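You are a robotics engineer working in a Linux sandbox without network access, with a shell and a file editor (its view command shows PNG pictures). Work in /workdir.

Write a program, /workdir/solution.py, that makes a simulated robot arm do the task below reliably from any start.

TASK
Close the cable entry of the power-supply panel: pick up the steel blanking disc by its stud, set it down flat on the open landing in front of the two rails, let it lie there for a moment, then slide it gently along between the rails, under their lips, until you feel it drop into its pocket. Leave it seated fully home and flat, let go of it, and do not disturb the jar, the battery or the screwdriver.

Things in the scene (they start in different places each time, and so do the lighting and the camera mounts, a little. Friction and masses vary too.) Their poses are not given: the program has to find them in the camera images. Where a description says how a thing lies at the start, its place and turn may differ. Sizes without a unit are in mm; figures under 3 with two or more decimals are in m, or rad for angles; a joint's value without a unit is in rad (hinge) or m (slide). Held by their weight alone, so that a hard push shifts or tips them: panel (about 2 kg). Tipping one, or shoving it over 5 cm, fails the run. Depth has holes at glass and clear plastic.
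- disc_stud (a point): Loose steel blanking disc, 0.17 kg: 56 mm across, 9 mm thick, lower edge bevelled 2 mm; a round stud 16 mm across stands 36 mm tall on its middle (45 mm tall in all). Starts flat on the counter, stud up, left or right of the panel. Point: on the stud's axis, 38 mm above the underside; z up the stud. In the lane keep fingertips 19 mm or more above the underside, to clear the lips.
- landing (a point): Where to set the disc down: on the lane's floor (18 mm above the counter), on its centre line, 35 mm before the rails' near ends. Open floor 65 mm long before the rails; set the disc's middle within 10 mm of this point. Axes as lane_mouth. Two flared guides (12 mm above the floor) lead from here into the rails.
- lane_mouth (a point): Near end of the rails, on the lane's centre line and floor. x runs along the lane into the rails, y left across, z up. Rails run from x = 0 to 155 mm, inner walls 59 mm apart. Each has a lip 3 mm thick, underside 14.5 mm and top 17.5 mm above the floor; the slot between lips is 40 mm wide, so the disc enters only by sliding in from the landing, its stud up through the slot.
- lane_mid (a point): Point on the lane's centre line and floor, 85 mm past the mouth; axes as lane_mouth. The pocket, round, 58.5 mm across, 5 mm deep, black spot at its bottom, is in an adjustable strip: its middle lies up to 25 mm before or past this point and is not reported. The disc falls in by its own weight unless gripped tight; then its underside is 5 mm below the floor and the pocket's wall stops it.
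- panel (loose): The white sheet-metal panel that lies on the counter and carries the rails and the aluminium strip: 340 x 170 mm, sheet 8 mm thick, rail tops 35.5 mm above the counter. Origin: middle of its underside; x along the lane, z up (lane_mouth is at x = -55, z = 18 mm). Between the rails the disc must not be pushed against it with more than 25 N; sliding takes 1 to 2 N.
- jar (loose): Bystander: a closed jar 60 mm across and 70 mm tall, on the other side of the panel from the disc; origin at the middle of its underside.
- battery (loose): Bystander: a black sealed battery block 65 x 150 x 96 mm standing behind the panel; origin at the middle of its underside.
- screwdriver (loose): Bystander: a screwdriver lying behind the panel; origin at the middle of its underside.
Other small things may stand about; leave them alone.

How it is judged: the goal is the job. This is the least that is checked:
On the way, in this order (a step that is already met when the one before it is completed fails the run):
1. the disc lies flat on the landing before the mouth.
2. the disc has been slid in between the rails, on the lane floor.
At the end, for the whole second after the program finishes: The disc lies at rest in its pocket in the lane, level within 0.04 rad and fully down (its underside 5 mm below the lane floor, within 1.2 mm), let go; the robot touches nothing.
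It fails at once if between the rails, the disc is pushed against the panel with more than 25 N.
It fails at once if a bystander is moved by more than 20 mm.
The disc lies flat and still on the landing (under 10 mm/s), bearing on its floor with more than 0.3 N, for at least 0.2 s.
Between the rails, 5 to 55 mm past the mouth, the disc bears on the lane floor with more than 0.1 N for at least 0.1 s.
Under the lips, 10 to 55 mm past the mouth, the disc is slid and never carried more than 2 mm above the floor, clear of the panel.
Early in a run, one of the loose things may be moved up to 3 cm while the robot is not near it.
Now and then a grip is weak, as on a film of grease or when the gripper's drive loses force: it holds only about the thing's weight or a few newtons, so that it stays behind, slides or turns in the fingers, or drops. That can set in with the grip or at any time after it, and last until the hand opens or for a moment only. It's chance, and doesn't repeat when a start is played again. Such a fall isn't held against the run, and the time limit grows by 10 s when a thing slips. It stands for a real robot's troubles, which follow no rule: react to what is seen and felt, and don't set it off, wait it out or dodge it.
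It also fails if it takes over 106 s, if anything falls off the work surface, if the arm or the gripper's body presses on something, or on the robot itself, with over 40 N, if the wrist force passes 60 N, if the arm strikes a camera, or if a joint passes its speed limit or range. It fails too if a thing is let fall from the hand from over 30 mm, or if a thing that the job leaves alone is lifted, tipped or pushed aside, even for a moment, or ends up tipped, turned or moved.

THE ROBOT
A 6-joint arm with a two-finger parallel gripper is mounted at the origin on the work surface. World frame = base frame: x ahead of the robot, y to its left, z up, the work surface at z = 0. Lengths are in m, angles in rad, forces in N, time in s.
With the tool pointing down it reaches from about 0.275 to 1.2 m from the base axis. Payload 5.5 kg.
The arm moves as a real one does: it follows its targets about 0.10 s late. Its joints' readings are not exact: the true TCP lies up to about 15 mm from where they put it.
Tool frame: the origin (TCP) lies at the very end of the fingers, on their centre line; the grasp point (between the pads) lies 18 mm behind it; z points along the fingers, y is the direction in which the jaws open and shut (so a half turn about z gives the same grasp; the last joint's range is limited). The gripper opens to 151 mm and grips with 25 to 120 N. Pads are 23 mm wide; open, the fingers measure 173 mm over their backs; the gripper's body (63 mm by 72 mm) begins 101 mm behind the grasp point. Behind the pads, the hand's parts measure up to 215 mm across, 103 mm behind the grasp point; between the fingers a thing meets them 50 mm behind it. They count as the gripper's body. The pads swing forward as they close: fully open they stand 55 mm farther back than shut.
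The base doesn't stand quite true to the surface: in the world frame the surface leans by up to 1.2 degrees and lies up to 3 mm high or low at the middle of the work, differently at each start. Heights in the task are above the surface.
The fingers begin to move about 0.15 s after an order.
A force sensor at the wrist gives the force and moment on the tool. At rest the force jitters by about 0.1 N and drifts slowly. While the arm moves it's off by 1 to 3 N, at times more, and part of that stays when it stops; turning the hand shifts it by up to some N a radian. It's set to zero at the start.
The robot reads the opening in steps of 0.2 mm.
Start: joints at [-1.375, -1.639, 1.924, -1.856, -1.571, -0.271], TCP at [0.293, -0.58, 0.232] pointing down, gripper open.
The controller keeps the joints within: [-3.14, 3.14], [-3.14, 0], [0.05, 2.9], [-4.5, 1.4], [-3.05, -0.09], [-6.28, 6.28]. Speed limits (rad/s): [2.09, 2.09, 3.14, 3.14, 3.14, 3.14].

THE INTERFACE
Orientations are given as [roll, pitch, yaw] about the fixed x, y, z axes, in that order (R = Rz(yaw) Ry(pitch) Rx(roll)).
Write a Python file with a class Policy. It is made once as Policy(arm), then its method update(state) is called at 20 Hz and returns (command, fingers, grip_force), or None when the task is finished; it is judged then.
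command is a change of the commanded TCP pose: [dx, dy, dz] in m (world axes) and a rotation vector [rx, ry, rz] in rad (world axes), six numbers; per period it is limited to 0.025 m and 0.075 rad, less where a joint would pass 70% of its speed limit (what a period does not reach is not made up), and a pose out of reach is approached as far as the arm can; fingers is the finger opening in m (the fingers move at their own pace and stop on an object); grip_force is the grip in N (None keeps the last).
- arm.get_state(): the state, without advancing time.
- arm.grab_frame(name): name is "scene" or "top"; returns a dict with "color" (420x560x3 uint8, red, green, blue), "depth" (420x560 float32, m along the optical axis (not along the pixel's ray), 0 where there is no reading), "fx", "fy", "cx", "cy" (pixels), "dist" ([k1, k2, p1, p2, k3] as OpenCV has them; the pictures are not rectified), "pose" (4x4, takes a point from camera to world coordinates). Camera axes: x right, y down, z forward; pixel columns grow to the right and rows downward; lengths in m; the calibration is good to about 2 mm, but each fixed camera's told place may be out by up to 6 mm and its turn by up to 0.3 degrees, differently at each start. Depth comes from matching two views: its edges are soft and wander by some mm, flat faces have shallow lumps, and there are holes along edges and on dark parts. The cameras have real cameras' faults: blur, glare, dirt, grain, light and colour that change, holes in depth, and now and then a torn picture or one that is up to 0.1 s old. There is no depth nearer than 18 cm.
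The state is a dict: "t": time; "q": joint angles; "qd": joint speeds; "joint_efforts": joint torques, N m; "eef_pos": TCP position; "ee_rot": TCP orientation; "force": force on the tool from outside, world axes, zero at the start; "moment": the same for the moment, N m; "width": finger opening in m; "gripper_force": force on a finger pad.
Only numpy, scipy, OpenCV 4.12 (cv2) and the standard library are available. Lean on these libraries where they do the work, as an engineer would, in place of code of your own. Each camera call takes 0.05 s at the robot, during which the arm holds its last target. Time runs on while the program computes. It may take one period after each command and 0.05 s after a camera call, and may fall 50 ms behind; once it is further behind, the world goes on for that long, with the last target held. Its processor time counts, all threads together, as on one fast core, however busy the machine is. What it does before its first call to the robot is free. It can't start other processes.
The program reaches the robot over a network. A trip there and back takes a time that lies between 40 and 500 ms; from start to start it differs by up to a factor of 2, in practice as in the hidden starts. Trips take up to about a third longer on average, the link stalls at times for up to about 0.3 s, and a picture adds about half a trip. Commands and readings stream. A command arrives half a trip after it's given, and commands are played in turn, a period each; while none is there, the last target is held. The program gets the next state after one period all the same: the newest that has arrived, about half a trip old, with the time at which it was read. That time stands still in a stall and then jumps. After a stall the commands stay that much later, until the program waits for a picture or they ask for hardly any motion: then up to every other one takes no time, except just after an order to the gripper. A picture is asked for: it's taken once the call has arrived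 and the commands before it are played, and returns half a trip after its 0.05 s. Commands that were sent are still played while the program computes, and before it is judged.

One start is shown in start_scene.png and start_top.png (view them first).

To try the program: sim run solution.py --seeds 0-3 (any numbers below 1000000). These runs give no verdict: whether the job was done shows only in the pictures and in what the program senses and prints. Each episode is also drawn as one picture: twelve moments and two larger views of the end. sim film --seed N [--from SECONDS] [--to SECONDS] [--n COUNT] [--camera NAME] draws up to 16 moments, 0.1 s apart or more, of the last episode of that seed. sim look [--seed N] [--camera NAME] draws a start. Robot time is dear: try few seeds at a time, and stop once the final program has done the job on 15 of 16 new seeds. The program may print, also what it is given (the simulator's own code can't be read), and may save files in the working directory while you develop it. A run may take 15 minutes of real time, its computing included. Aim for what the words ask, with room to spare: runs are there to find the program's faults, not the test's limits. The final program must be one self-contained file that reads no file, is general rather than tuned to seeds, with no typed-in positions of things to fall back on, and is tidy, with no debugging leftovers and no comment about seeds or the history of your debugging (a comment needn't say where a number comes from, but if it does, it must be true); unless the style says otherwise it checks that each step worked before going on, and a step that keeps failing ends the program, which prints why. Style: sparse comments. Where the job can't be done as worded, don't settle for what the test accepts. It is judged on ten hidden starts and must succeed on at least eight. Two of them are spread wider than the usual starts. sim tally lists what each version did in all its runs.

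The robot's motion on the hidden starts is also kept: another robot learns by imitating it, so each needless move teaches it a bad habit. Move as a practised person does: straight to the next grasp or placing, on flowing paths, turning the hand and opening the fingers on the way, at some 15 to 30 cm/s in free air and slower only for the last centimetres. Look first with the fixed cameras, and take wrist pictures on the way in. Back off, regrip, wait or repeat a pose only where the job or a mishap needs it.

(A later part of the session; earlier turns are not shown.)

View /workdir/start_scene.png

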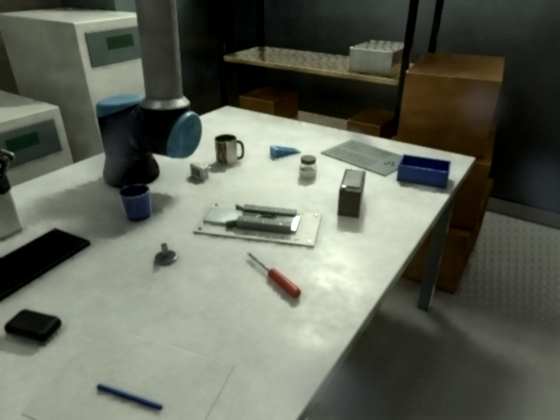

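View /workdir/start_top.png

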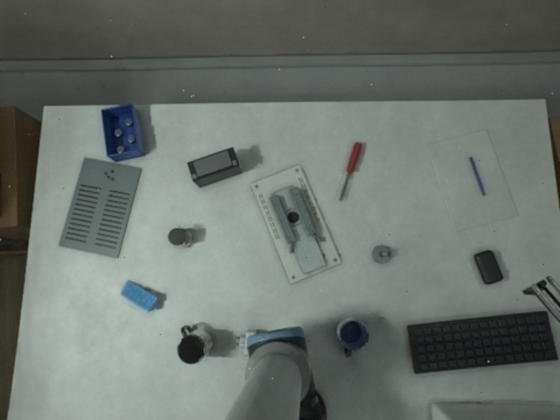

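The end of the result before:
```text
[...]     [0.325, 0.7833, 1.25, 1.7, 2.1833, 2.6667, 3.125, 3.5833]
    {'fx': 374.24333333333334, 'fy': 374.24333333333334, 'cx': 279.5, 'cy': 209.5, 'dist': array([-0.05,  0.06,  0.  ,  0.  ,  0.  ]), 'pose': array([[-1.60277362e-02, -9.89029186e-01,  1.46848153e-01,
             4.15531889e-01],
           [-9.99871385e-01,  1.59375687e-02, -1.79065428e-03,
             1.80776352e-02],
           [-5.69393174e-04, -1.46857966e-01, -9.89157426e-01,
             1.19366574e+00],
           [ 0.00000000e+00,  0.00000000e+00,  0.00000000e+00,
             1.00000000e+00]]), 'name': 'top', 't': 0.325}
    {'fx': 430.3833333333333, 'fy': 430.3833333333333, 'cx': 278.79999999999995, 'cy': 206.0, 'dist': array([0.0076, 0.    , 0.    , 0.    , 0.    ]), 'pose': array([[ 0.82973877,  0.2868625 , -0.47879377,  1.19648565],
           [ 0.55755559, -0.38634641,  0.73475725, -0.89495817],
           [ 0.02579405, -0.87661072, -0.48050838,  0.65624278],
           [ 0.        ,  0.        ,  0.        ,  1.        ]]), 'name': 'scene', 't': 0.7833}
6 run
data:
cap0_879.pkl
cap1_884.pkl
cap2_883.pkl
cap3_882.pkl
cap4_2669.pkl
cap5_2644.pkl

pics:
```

```bash
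cd /workdir; cat > dev/v.py <<'E'
import pickle,glob,cv2,numpy as np
fs=sorted(glob.glob('data/cap*'))
rows=[]
for n,i in (('top',0),('scene',1)):
    ims=[pickle.load(open(f,'rb'))[1][i]['color'][...,::-1] for f in fs]
    cv2.imwrite('dev/%s.png'%n,np.vstack([np.hstack(ims[:3]),np.hstack(ims[3:6])]))
st,fr=pickle.load(open(fs[0],'rb'))
def pts(f):
    K=np.array([[f['fx'],0,f['cx']],[0,f['fy'],f['cy']],[0,0,1]])
    u,v=np.meshgrid(np.arange(560.),np.arange(420.))
    n=cv2.undistortPoints(np.stack([u,v],-1).reshape(-1,1,2),K,f['dist']).reshape(420,560,2)
    d=f['depth']; P=np.dstack([n[...,0]*d,n[...,1]*d,d])
    return P@f['pose'][:3,:3].T+f['pose'][:3,3]
o=[]
for f in fr[:2]:
    P=pts(f); z=np.clip((P[...,2]+.02)/.08,0,1); im=cv2.applyColorMap((z*255).astype(np.uint8),cv2.COLORMAP_TURBO); im[f['depth']==0]=0
    o.append(np.hstack([f['color'][...,::-1],im]))
cv2.imwrite('dev/d.png',cv2.resize(np.vstack(o),None,fx=1.6,fy=1.6,interpolation=cv2.INTER_NEAREST))
E
python3 dev/v.py; python3 -c "import matplotlib"
```

View /workdir/dev/top.png

View /workdir/dev/scene.png

View /workdir/dev/d.png

```text
Traceback (most recent call last):
  File "<string>", line 1, in <module>
    import matplotlib
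ModuleNotFoundError: No module named 'matplotlib'
```

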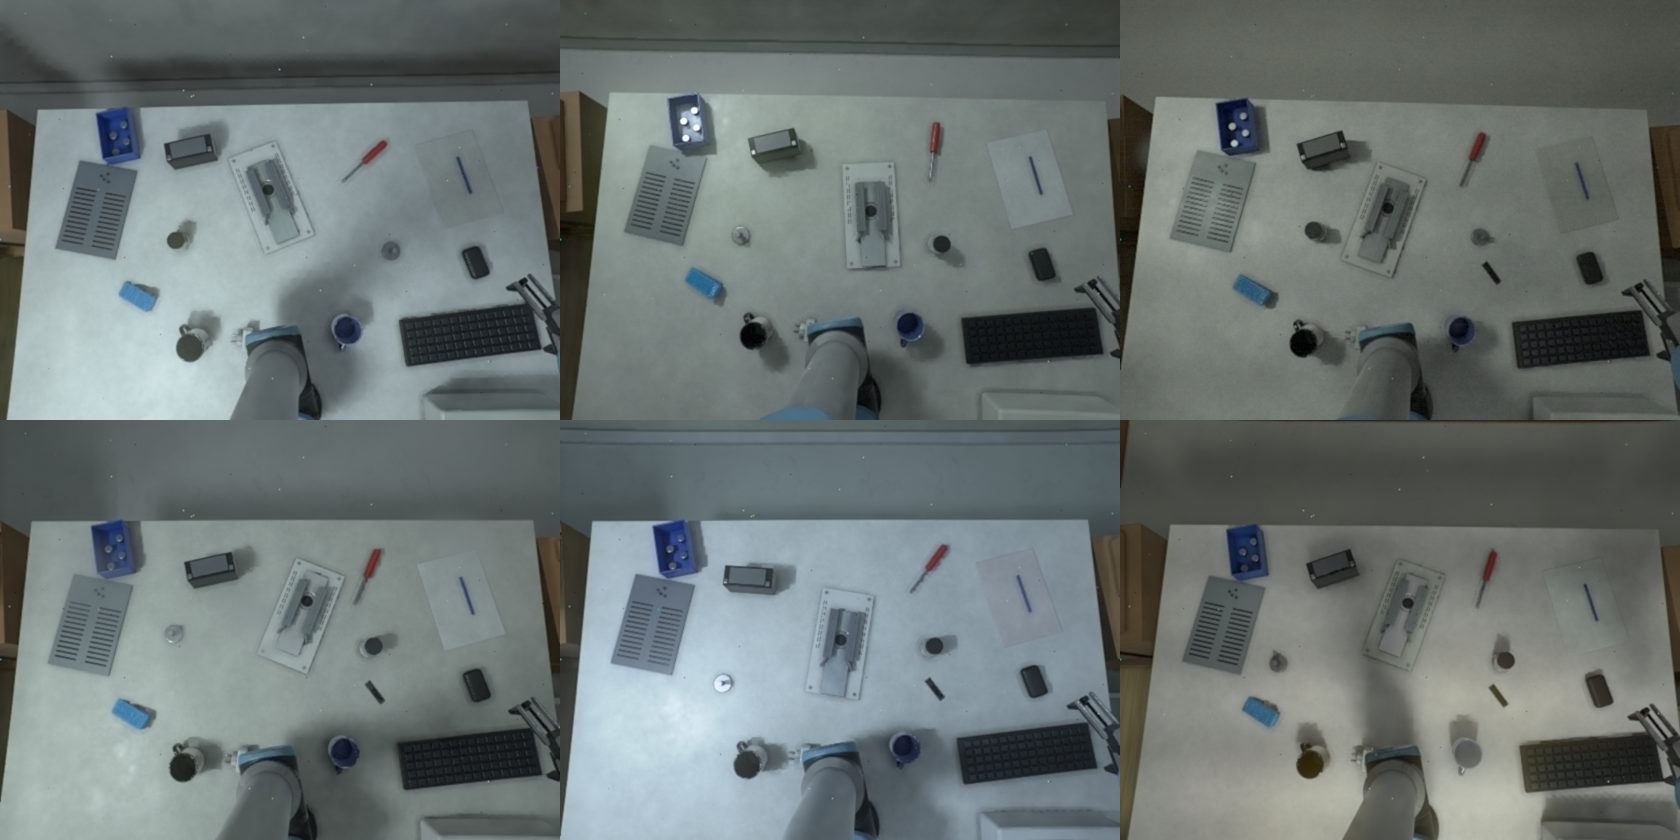

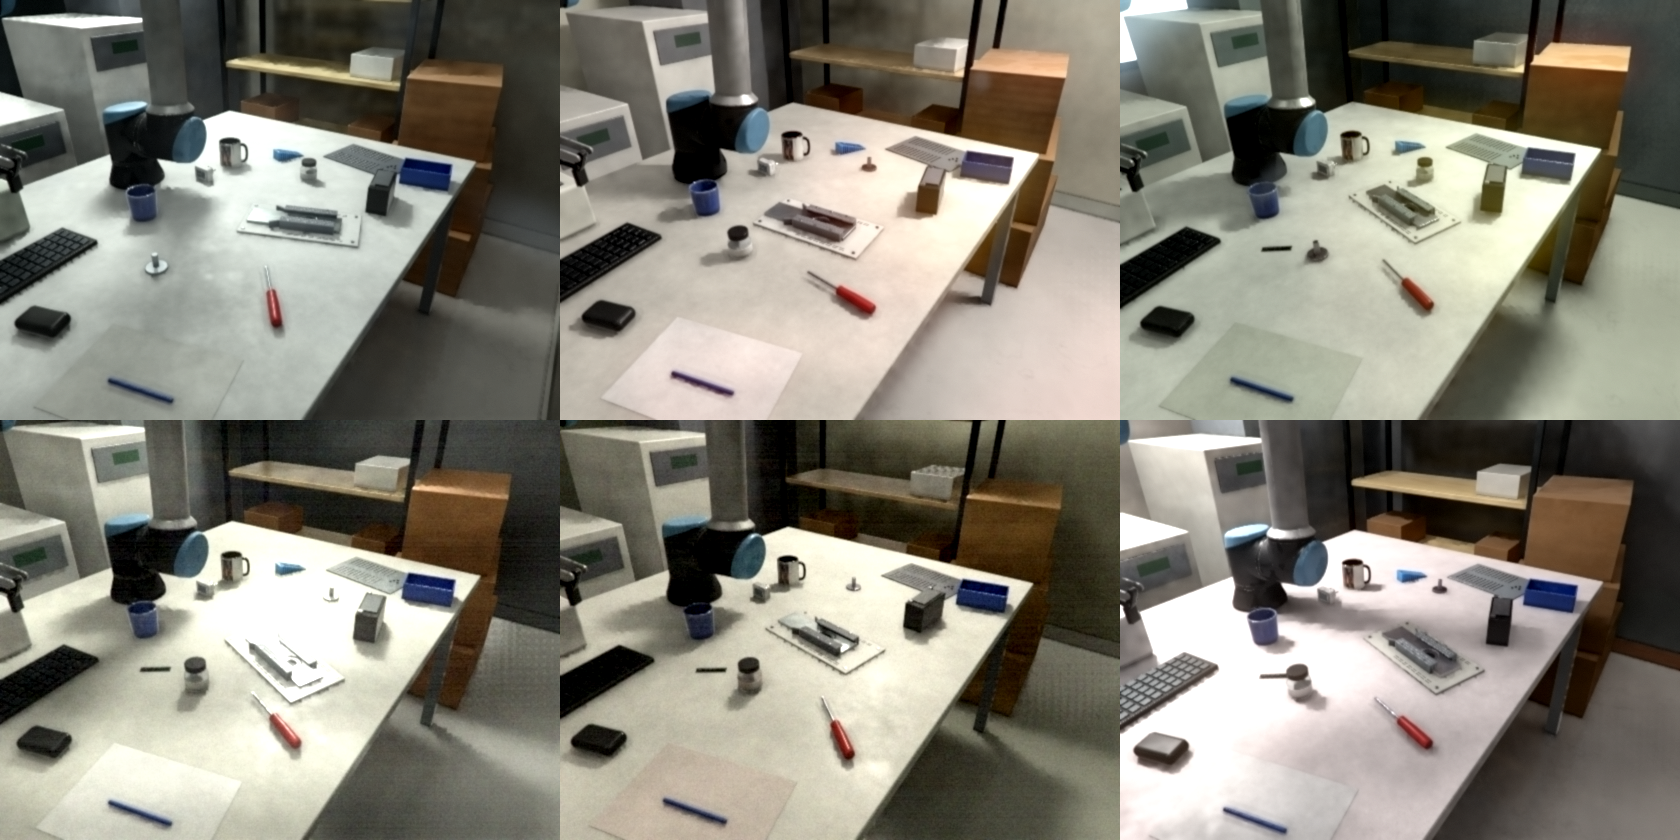

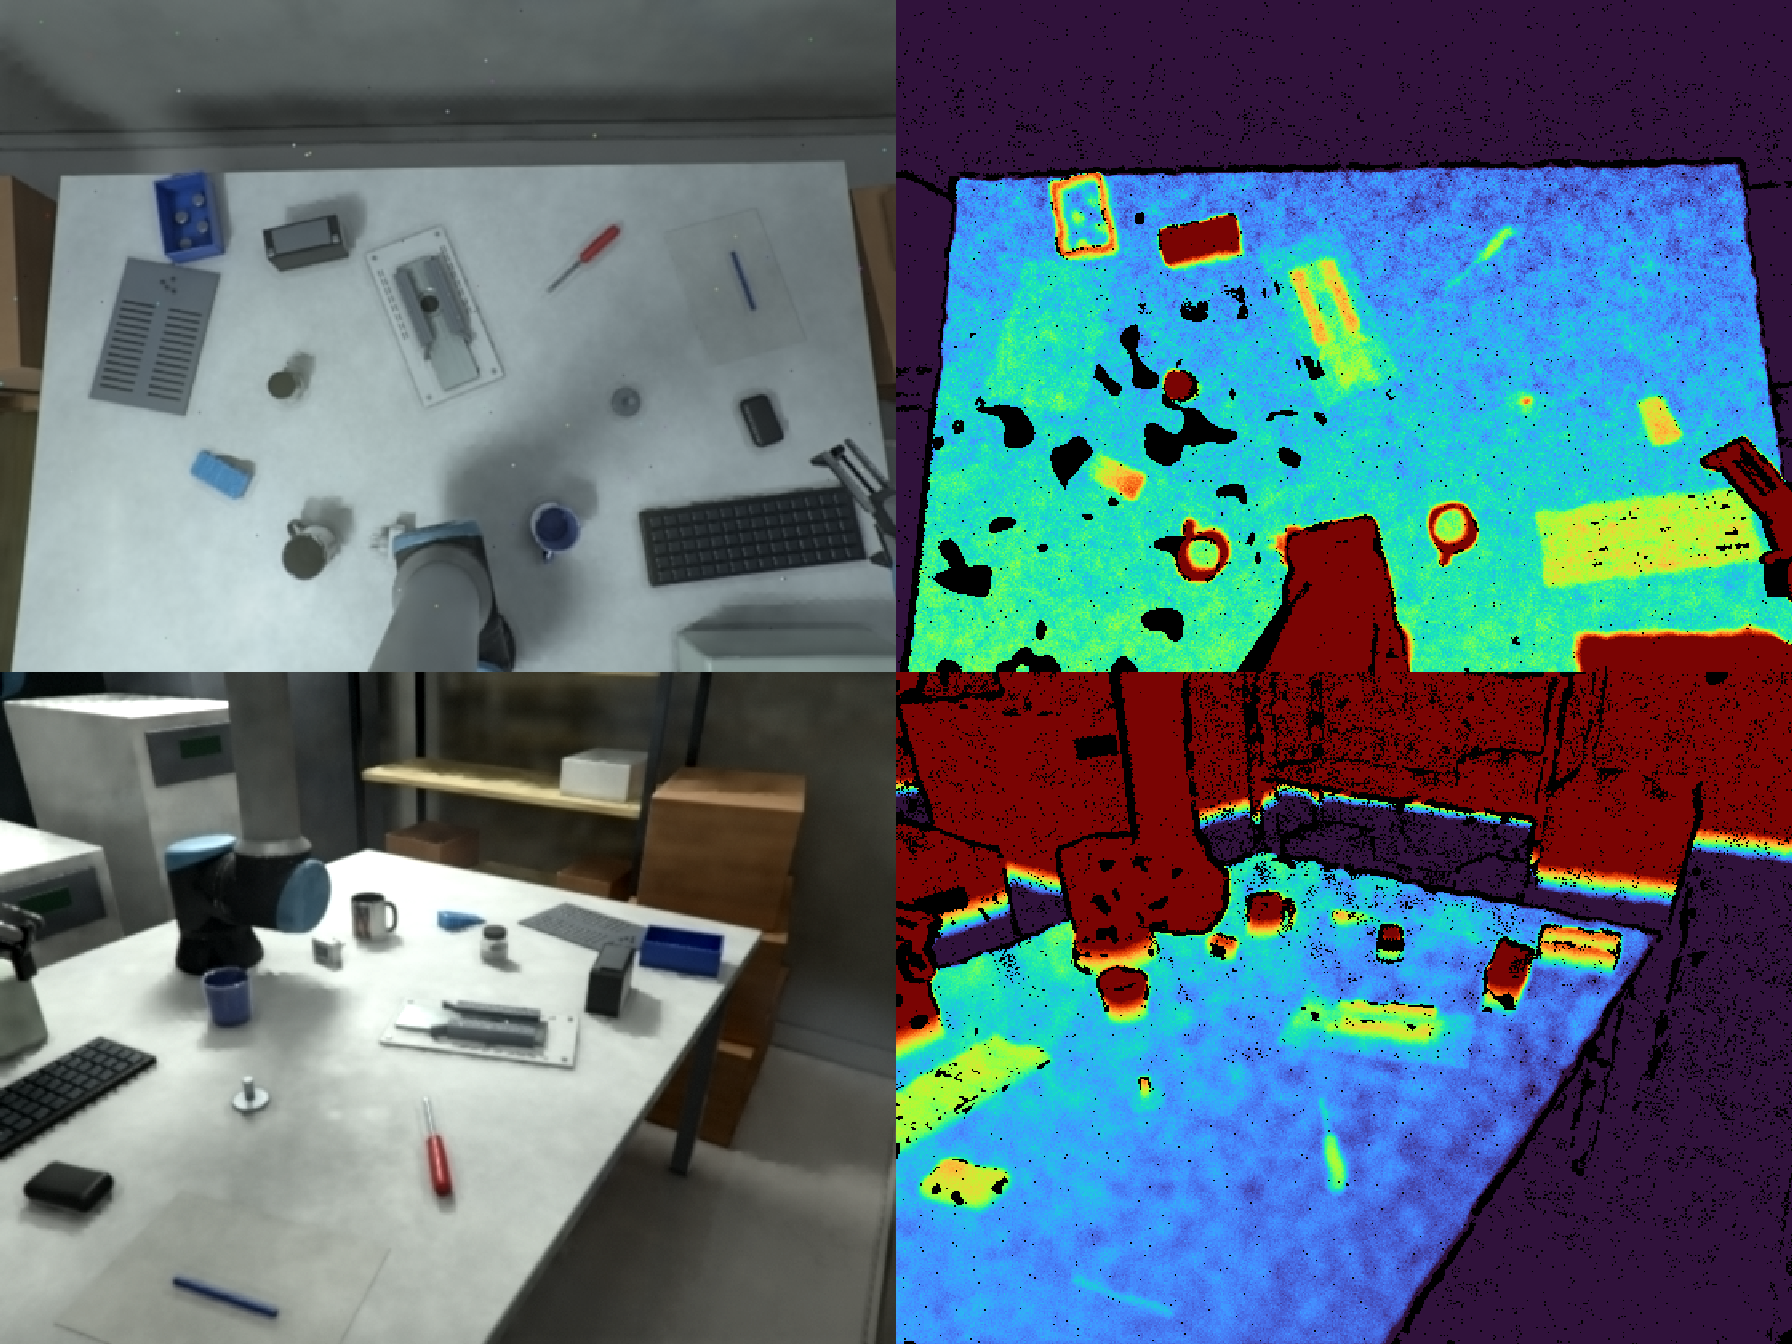

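```bash
cd /workdir; cat > dev/common.py <<'E'
import pickle,glob,cv2,numpy as np
def K(f): return np.array([[f['fx'],0,f['cx']],[0,f['fy'],f['cy']],[0,0,1]])
def pts(f):
    u,v=np.meshgrid(np.arange(560.),np.arange(420.))
    n=cv2.undistortPoints(np.stack([u,v],-1).reshape(-1,1,2),K(f),f['dist']).reshape(420,560,2)
    d=f['depth']; P=np.dstack([n[...,0]*d,n[...,1]*d,d])
    return P@f['pose'][:3,:3].T+f['pose'][:3,3]
def proj(f,P):
    T=np.linalg.inv(f['pose']); sh=P.shape[:-1]
    return cv2.projectPoints(P.reshape(-1,3).astype(float),cv2.Rodrigues(T[:3,:3])[0],T[:3,3],K(f),f['dist'])[0].reshape(*sh,2)
def plane(f):
    P=pts(f); m=(f['depth']>0)&(abs(P[...,2])<.03)&(P[...,0]>.3)&(P[...,0]<.9)&(abs(P[...,1])<.5); P=P[m]
    A=np.c_[P[:,:2],np.ones(len(P))]; k=np.ones(len(P),bool)
    for t in(.01,.006,.004,.004):
        c=np.linalg.lstsq(A[k],P[k,2],rcond=None)[0]; k=abs(A@c-P[:,2])<t
    return c,np.std((A@c-P[:,2])[k])
E
cat > dev/v2.py <<'E'
from common import *
fs=sorted(glob.glob('data/cap*'))
o=[]
for fn in fs:
    st,fr=pickle.load(open(fn,'rb'))
    print(fn,[ (plane(f)[0].round(4), plane(f)[1].round(4)) for f in fr[:2]], plane(fr[0])[0]@[.6,0,1],plane(fr[1])[0]@[.6,0,1])
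    f=fr[0]; c,_=plane(f)
    X,Y=np.meshgrid(np.arange(.9,.4,-.001),np.arange(.45,-.45,-.001),indexing='ij')
    uv=proj(f,np.dstack([X,Y,c[0]*X+c[1]*Y+c[2]+.012])).astype(np.float32)
    o.append(cv2.remap(f['color'][...,::-1],uv[...,0],uv[...,1],cv2.INTER_CUBIC))
cv2.imwrite('dev/o.png',np.vstack([np.hstack(o[i:i+2]) for i in(0,2,4)]))
E
python3 dev/v2.py
```

View /workdir/dev/o.png

```text
data/cap0_879.pkl [(array([-0.0188,  0.0027,  0.0101]), np.float64(0.0021)), (array([-0.0167, -0.0003,  0.005 ]), np.float64(0.0019))] -0.0011823429644674185 -0.004974469966534745
data/cap1_884.pkl [(array([ 0.0187,  0.0017, -0.0168]), np.float64(0.0021)), (array([ 0.021 ,  0.0045, -0.0184]), np.float64(0.0019))] -0.005596583391463622 -0.005776881924503338
data/cap2_883.pkl [(array([0.0062, 0.0142, 0.0021]), np.float64(0.0021)), (array([ 0.0018,  0.0197, -0.0025]), np.float64(0.0019))] 0.005793574366406779 -0.0014643047618035177
data/cap3_882.pkl [(array([0.0001, 0.0121, 0.0028]), np.float64(0.0021)), (array([-0.0062,  0.0162,  0.0189]), np.float64(0.0019))] 0.002798958909775156 0.015153085248367323
data/cap4_2669.pkl [(array([-0.0017,  0.0184, -0.0078]), np.float64(0.0021)), (array([-0.0046,  0.0153,  0.0019]), np.float64(0.0019))] -0.00885836505714758 -0.0008102860723078363
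data/cap5_2644.pkl [(array([-0.0124, -0.0014,  0.0074]), np.float64(0.0021)), (array([-0.0163, -0.0047,  0.0224]), np.float64(0.0019))] -4.258573883993491e-05 0.01259936832238605
```

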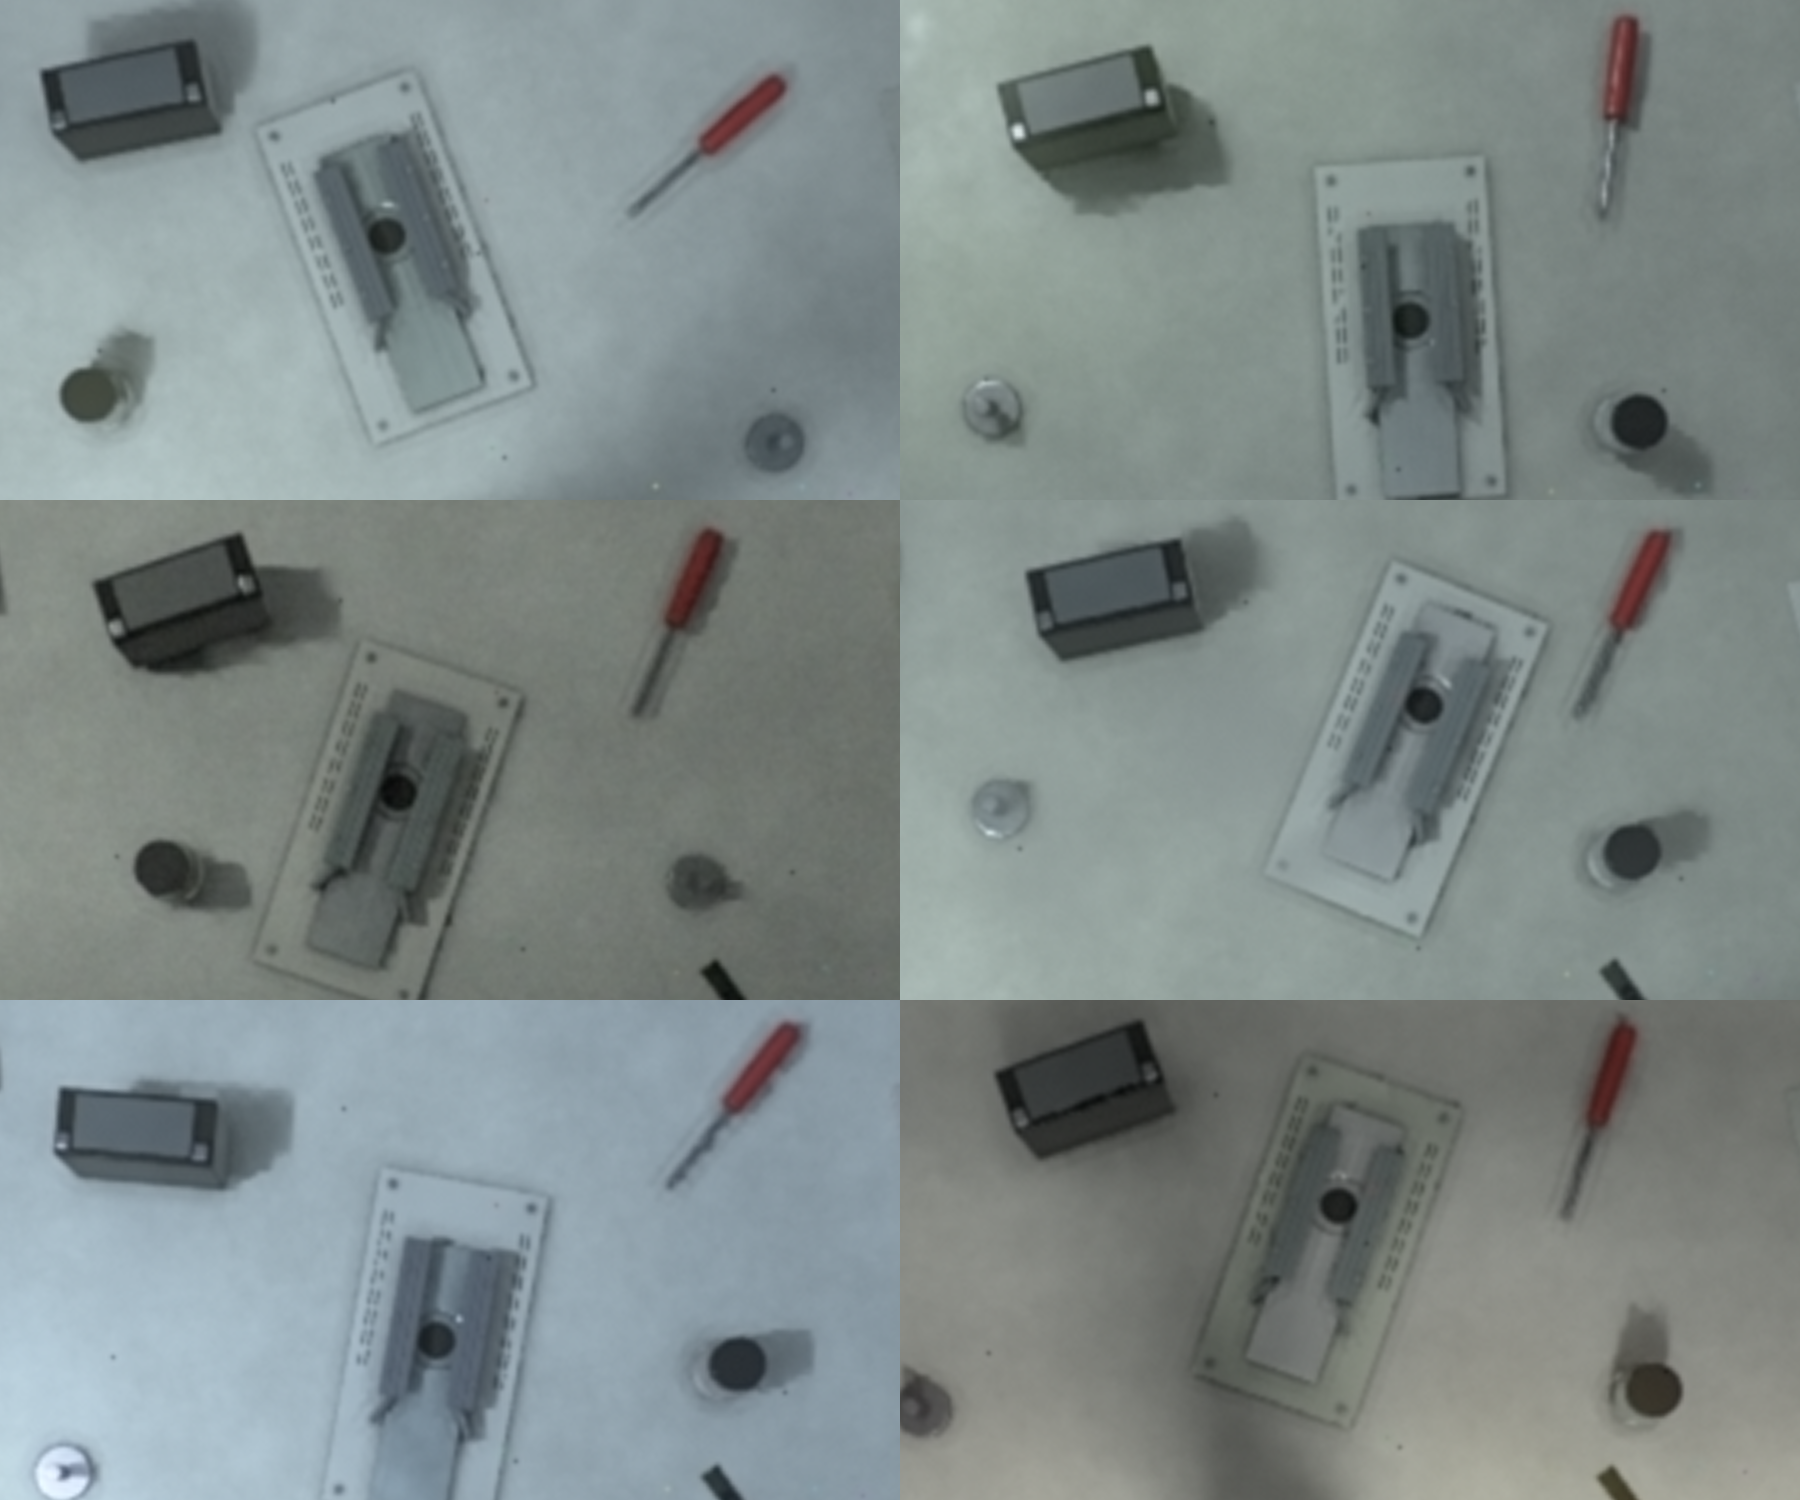

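```bash
cd /workdir; cat > dev/v3.py <<'E'
from common import *
fs=sorted(glob.glob('data/cap*'))
D=[(.458,-.325),(.492,.358),(.518,-.247),(.591,.349),(.428,.386),(.495,.432)]
rows=[]
for fn,d in zip(fs,D):
    st,fr=pickle.load(open(fn,'rb')); row=[]
    for f in fr[:4]:
        c,_=plane(f); P=pts(f); h=P[...,2]-(P[...,:2]@c[:2]+c[2])
        u,v=proj(f,np.array([[*d,c@[*d,1]+.015]]))[0].round().astype(int)
        s=np.s_[v-22:v+22,u-22:u+22]
        im=cv2.applyColorMap((np.clip((h+.01)/.06,0,1)*255).astype(np.uint8),cv2.COLORMAP_TURBO); im[f['depth']==0]=0
        row+=[cv2.resize(x[s],None,fx=5,fy=5,interpolation=cv2.INTER_NEAREST) for x in(f['color'][...,::-1],im)]
    rows.append(np.hstack(row))
cv2.imwrite('dev/o.png',np.vstack(rows))
E
python3 dev/v3.py
```

View /workdir/dev/o.png

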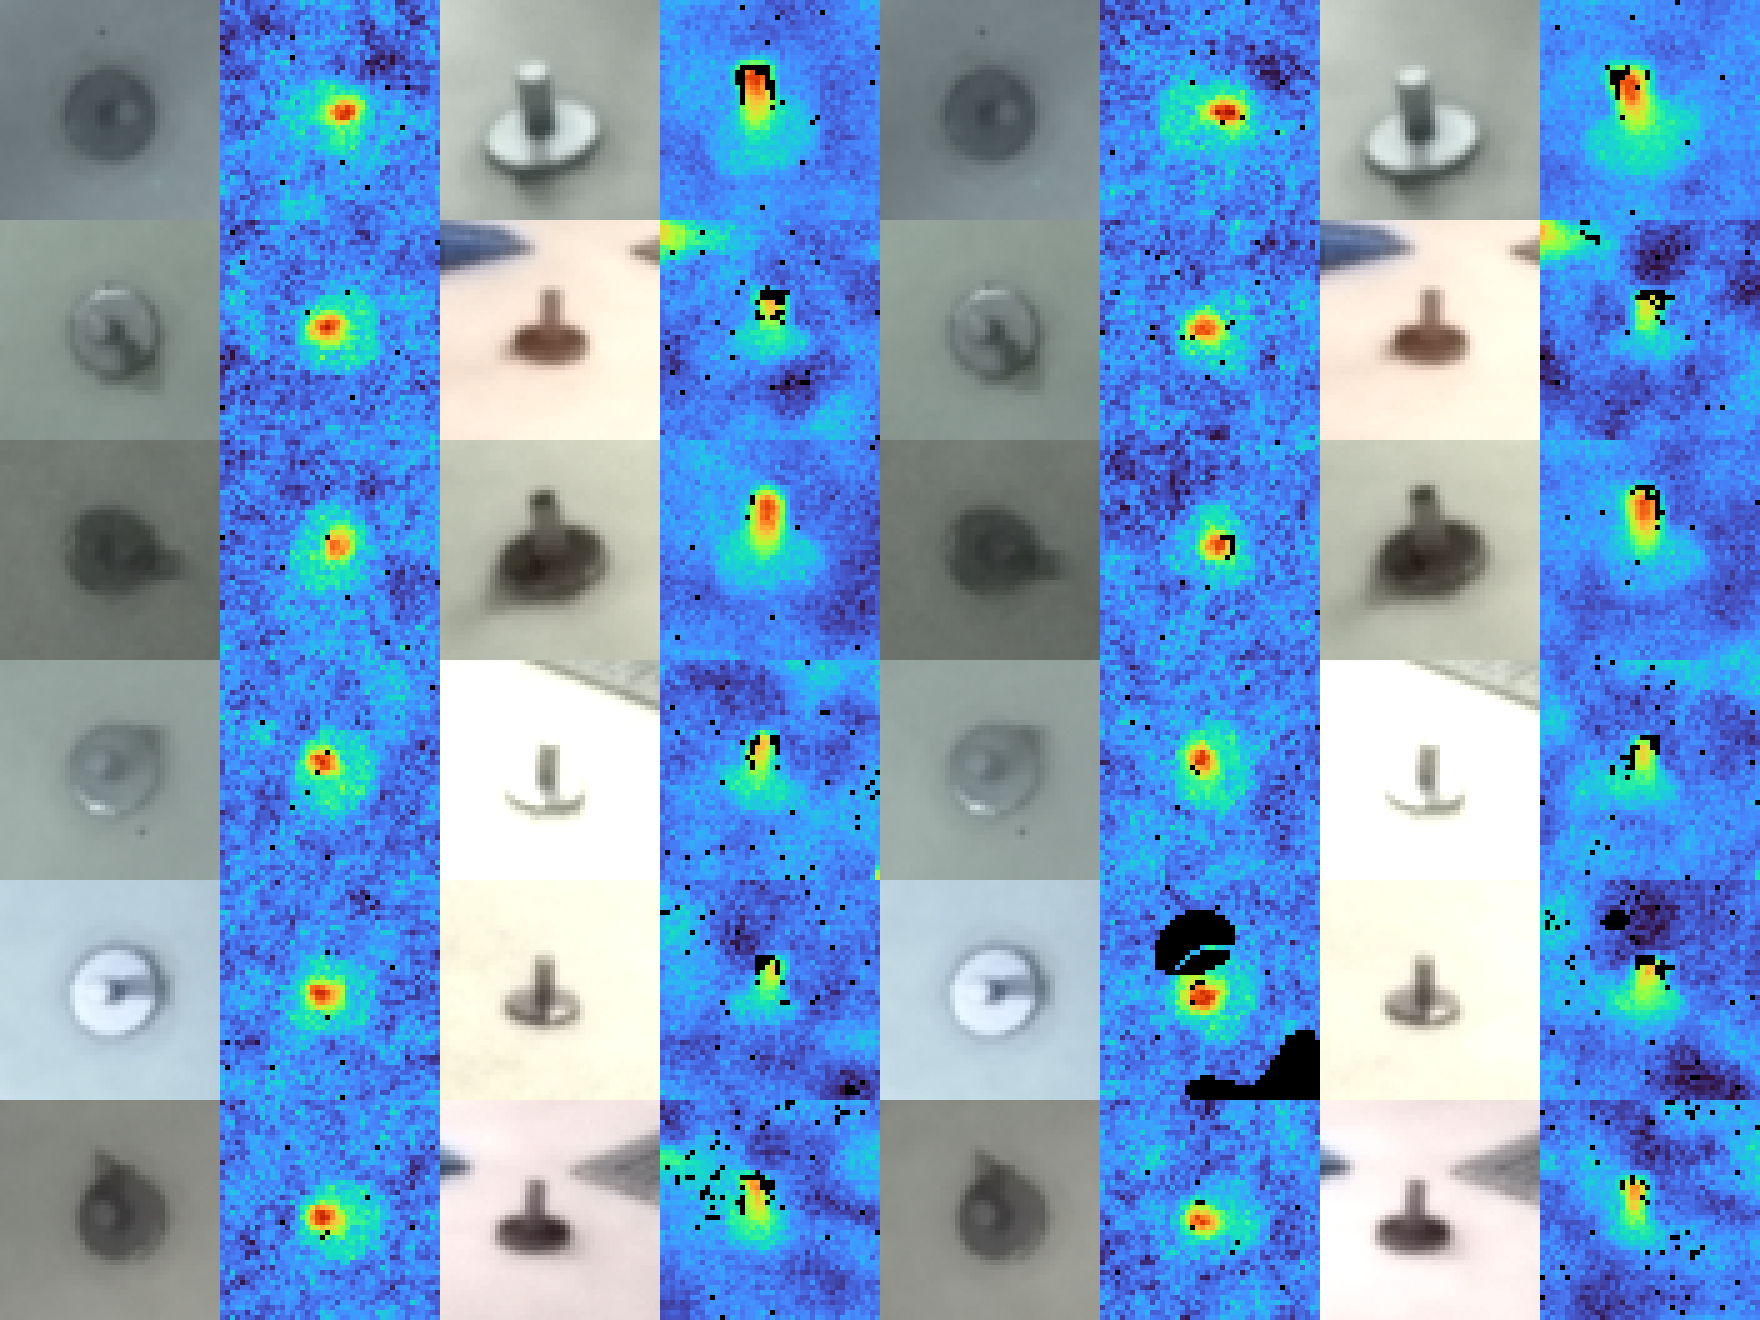

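```bash
cd /workdir; cat > dev/per.py <<'E'
import cv2, numpy as np
from scipy import ndimage, optimize
from scipy.spatial.transform import Rotation
cv2.setNumThreads(1)
CELL=0.004
AREA=((0.2,1.0),(-0.65,0.65))
def rot2(a): return np.array([[np.cos(a),-np.sin(a)],[np.sin(a),np.cos(a)]])
class View:
    rays={}
    def __init__(s,name,f,plane=None):
        s.K=np.array([[f['fx'],0,f['cx']],[0,f['fy'],f['cy']],[0,0,1]]); s.dist=f['dist']; s.pose=f['pose']
        s.color=f['color']; s.depth=f['depth']
        s.grey=np.log(s.color.astype(np.float32).mean(2)+12)
        if name not in s.rays:
            uv=np.mgrid[:420,:560][::-1].transpose(1,2,0).astype(np.float32)
            n=cv2.undistortPoints(uv.reshape(-1,1,2),s.K,s.dist).reshape(420,560,2)
            s.rays[name]=np.dstack([n,np.ones((420,560),np.float32)])
        s.pts=(s.rays[name]*s.depth[...,None])@s.pose[:3,:3].T+s.pose[:3,3]
        s.valid=s.depth>0
        s.plane=s.fit() if plane is None else plane
        s.height=s.pts[...,2]-s.pts[...,:2]@s.plane[:2]-s.plane[2]
    def fit(s):
        P=s.pts[::2,::2][s.valid[::2,::2]]
        P=P[(abs(P[:,2])<.035)&(P[:,0]>.25)&(P[:,0]<.9)&(abs(P[:,1])<.55)]
        A=np.c_[P[:,:2],np.ones(len(P))]; k=np.ones(len(P),bool)
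        for t in(.01,.006,.004,.004,.004):
            c=np.linalg.lstsq(A[k],P[k,2],rcond=None)[0]; k=abs(A@c-P[:,2])<t
        return c
    def lift(s,xy,h):
        xy=np.asarray(xy,float)
        return np.concatenate([xy,(xy@s.plane[:2]+s.plane[2]+h)[...,None]],-1)
    def project(s,P):
        c=(P-s.pose[:3,3])@s.pose[:3,:3]; n=c[...,:2]/c[...,2:]
        r=(n*n).sum(-1,keepdims=True)
        return n*(1+r*(s.dist[0]+r*(s.dist[1]+r*s.dist[4])))*s.K[[0,1],[0,1]]+s.K[:2,2]
    def sample(s,img,P):
        uv=s.project(P)
        return ndimage.map_coordinates(img,[uv[...,1],uv[...,0]],order=1,mode='nearest')
    def hmap(s):
        lo=np.array([a[0] for a in AREA]); sh=[int(round((a[1]-a[0])/CELL)) for a in AREA]
        ij=np.round((s.pts[s.valid][:,:2]-lo)/CELL).astype(int); h=s.height[s.valid]
        k=(ij>=0).all(1)&(ij<sh).all(1); i=np.ravel_multi_index(ij[k].T,sh)
        n=np.bincount(i,minlength=sh[0]*sh[1]).reshape(sh); t=np.bincount(i,np.clip(h[k],-.01,.07),sh[0]*sh[1]).reshape(sh)
        return (t/np.maximum(n,1)).astype(np.float32),(n>0).astype(np.float32),lo
def panel_height(p):
    x,y=p[...,0],abs(p[...,1])
    h=np.where((abs(x)<.17)&(y<.085),.008,0)
    h=np.where((x>-.135)&(x<.11)&(y<.04),.018,h)
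    return np.where((x>-.055)&(x<.1)&(y>.02)&(y<.05),.0355,h)
def coarse_panel(v):
    H,W,lo=v.hmap()
    H=cv2.GaussianBlur(H*W,(0,0),1.2)/np.maximum(cv2.GaussianBlur(W,(0,0),1.2),1e-3)
    H=cv2.copyMakeBorder(H[::2,::2],24,24,24,24,cv2.BORDER_CONSTANT,value=0)
    g=np.mgrid[-24:25,-24:25].transpose(1,2,0)*2*CELL
    best=(-9,)
    for a in np.radians(np.arange(-180,180,5)):
        T=panel_height(g@rot2(a)).astype(np.float32)
        T=cv2.GaussianBlur(T,(0,0),.6)
        r=cv2.matchTemplate(H,T,cv2.TM_CCOEFF_NORMED)
        _,m,_,(j,i)=cv2.minMaxLoc(r)
        if m>best[0]: best=(m,np.r_[lo+np.array([i,j])*2*CELL,a])
    return best
E
cat > dev/v4.py <<'E'
from per import *
import pickle,glob,time
out=[];hs=[]
for fn in sorted(glob.glob('data/cap*')):
    st,fr=pickle.load(open(fn,'rb'))
    for f in fr[::2]:
        t=time.time(); v=View('top',f); m,p=coarse_panel(v); t=time.time()-t
        dog=cv2.GaussianBlur(v.grey,(0,0),3)-cv2.GaussianBlur(v.grey,(0,0),1)
        S=[]
        for s in ((.152,.069),(.152,-.069),(-.152,-.069),(-.152,.069)):
            c=p[:2]+rot2(p[2])@s
            g=c+np.mgrid[-12:12:.25,-12:12:.25].reshape(2,-1).T*.001
            uv=v.project(v.lift(g,.009)); r=ndimage.map_coordinates(dog,[uv[:,1],uv[:,0]],order=3)
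            S.append(g[r.argmax()])
        S=np.array(S); c=S.mean(0); d=S[0]+S[1]-S[2]-S[3]; a=np.arctan2(d[1],d[0])
        print(fn,round(t,2),round(m,2),p.round(3),c.round(4),round(a,4),((S-c)@rot2(a)*1000).round(1).ravel())
        g=np.mgrid[-110:110:.5,-190:190:.5][::-1].transpose(1,2,0)*.001
        if f is fr[0]: 
            ims=[]
            for h in(.008,.018,.0355):
                uv=v.project(v.lift(g@rot2(a).T+c,h)).astype(np.float32); ims.append(cv2.remap(v.color,uv[...,0],uv[...,1],cv2.INTER_CUBIC))
            out.append(ims)
        hs.append(np.where(v.sample(v.valid*1.,v.lift(g@rot2(a).T+c,.025))>.99,v.sample(v.height,v.lift(g@rot2(a).T+c,.025)),np.nan))
m=np.mean(out,0); m=[cv2.normalize(x,None,0,255,cv2.NORM_MINMAX).astype(np.uint8) for x in m]
H=np.nanmean(hs,0); m.append(cv2.applyColorMap((np.clip(H/.04,0,1)*255).astype(np.uint8),cv2.COLORMAP_TURBO))
print((H[::8,440]*1000).round(0)); print((H[220,::10]*1000).round(0))
cv2.imwrite('dev/o.png',np.vstack([np.hstack(m[:2]),np.hstack(m[2:])]))
E
python3 dev/v4.py
```

View /workdir/dev/o.png

```text
data/cap0_879.pkl 0.23 0.87 [0.632 0.046 0.436] [0.6338 0.0444] 0.4126 [ 137.9   69.7  162.6  -69.7 -145.6  -73.1 -154.8   73.1]
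data/cap0_879.pkl 0.14 0.87 [0.632 0.046 0.349] [0.6432 0.0559] 0.3595 [ 153.8   69.   152.4  -69.  -153.1  -69.8 -153.2   69.8]
data/cap0_879.pkl 0.14 0.85 [0.632 0.046 0.349] [0.6432 0.0559] 0.3591 [ 153.8   69.   152.4  -69.  -153.1  -69.9 -153.1   69.9]
data/cap0_879.pkl 0.12 0.87 [0.624 0.046 0.349] [0.6232 0.0409] 0.4093 [ 148.6   69.2  142.5  -69.2 -147.1  -71.1 -144.    71.1]
data/cap1_884.pkl 0.11 0.92 [ 0.568 -0.058  0.087] [ 0.5701 -0.0609] 0.0665 [ 155.    69.8  155.5  -69.8 -155.5  -70.1 -155.    70.1]
data/cap1_884.pkl 0.13 0.93 [ 0.568 -0.058  0.087] [ 0.5701 -0.0609] 0.0665 [ 155.    69.8  155.5  -69.8 -155.5  -70.1 -155.    70.1]
data/cap1_884.pkl 0.11 0.93 [ 0.568 -0.058  0.087] [ 0.5701 -0.0609] 0.0665 [ 155.    69.8  155.3  -69.8 -155.3  -70.1 -155.    70.1]
data/cap1_884.pkl 0.11 0.91 [ 0.568 -0.058  0.087] [ 0.5701 -0.0609] 0.0669 [ 155.    69.7  155.5  -69.7 -155.6  -70.1 -155.    70.1]
data/cap2_883.pkl 0.09 0.91 [ 0.568  0.062 -0.349] [0.5746 0.0629] -0.3275 [ 154.7   69.7  154.6  -69.7 -154.9  -69.5 -154.4   69.5]
data/cap2_883.pkl 0.09 0.89 [ 0.568  0.062 -0.262] [0.5744 0.0579] -0.2973 [ 155.5   69.7  151.1  -69.7 -152.9  -79.  -153.7   79. ]
data/cap2_883.pkl 0.08 0.9 [ 0.568  0.062 -0.349] [0.5746 0.0629] -0.3285 [ 154.7   69.6  154.4  -69.6 -154.6  -69.6 -154.5   69.6]
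data/cap2_883.pkl 0.08 0.9 [ 0.568  0.062 -0.262] [0.5746 0.0578] -0.2972 [ 155.2   69.8  150.6  -69.8 -152.1  -79.1 -153.7   79.1]
data/cap3_882.pkl 0.08 0.94 [ 0.648 -0.05  -0.436] [ 0.6524 -0.0558] -0.3934 [ 155.    69.6  154.4  -69.6 -154.6  -69.  -154.8   69. ]
data/cap3_882.pkl 0.08 0.93 [ 0.648 -0.05  -0.436] [ 0.6524 -0.0558] -0.3934 [ 155.    69.6  154.4  -69.6 -154.6  -69.  -154.8   69. ]
data/cap3_882.pkl 0.08 0.93 [ 0.648 -0.05  -0.436] [ 0.6524 -0.0558] -0.3934 [ 155.    69.6  154.4  -69.6 -154.6  -69.  -154.8   69. ]
data/cap3_882.pkl 0.08 0.93 [ 0.648 -0.05  -0.436] [ 0.6524 -0.0558] -0.3934 [ 155.    69.6  154.4  -69.6 -154.6  -69.  -154.8   69. ]
data/cap4_2669.pkl 0.1 0.95 [ 0.552  0.014 -0.175] [0.5519 0.0154] -0.1764 [ 155.4   70.3  155.3  -70.3 -155.2  -70.  -155.5   70. ]
data/cap4_2669.pkl 0.09 0.95 [ 0.552  0.014 -0.175] [0.5519 0.0154] -0.1764 [ 155.4   70.3  155.3  -70.3 -155.2  -70.  -155.5   70. ]
data/cap4_2669.pkl 0.08 0.96 [ 0.552  0.014 -0.175] [0.552  0.0154] -0.1764 [ 155.2   70.3  155.5  -70.3 -155.   -70.  -155.7   70. ]
data/cap4_2669.pkl 0.08 0.95 [ 0.552  0.014 -0.175] [0.5519 0.0154] -0.1764 [ 155.4   70.3  155.3  -70.3 -155.2  -70.  -155.5   70. ]
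data/cap5_2644.pkl 0.09 0.78 [ 0.8    0.286 -1.134] [0.7998 0.2881] -1.1015 [ 159.1   65.1  143.3  -65.1 -162.7  -69.7 -139.7   69.7]
data/cap5_2644.pkl 0.08 0.77 [ 7.120e-01 -2.000e-03  2.705e+00] [ 0.7137 -0.0031] 2.6099 [ 142.6   67.   154.   -67.  -139.6  -67.4 -157.    67.4]
data/cap5_2644.pkl 0.08 0.77 [ 0.8    0.278 -1.134] [0.7989 0.2806] -1.1194 [ 152.7   73.3  155.9  -73.3 -160.9  -70.  -147.6   70. ]
data/cap5_2644.pkl 0.09 0.78 [ 7.120e-01 -2.000e-03  2.705e+00] [ 0.7139 -0.0028] 2.6127 [ 142.8   67.   153.5  -67.  -139.2  -68.1 -157.    68.1]
[-1. -2. -1. -0. -0. -0.  2.  4.  5.  6.  7.  7.  7.  7. 10. 16. 24. 31.
 35. 37. 37. 33. 30. 24. 23. 21. 20. 20. 20. 21. 21. 23. 28. 32. 37. 39.
 40. 39. 34. 26. 17. 11.  7.  6.  6.  6.  6.  6.  4.  2.  0. -0.  0. -1.
 -1.]
[-0. -1. -1.  0.  4.  8.  9. 10. 11. 11. 12. 13. 13. 13. 14. 14. 15. 16.
 14. 15. 15. 15. 14. 14. 15. 15. 18. 20. 23. 25. 25. 25. 24. 24. 24. 23.
 22. 22. 22. 22. 21. 21. 20. 20. 20. 21. 22. 22. 22. 22. 22. 23. 24. 24.
 25. 24. 24. 21. 19. 15. 14. 13. 13. 11. 10.  9.  9.  9.  8.  8.  7.  5.
  3.  3.  2.  0.]
```

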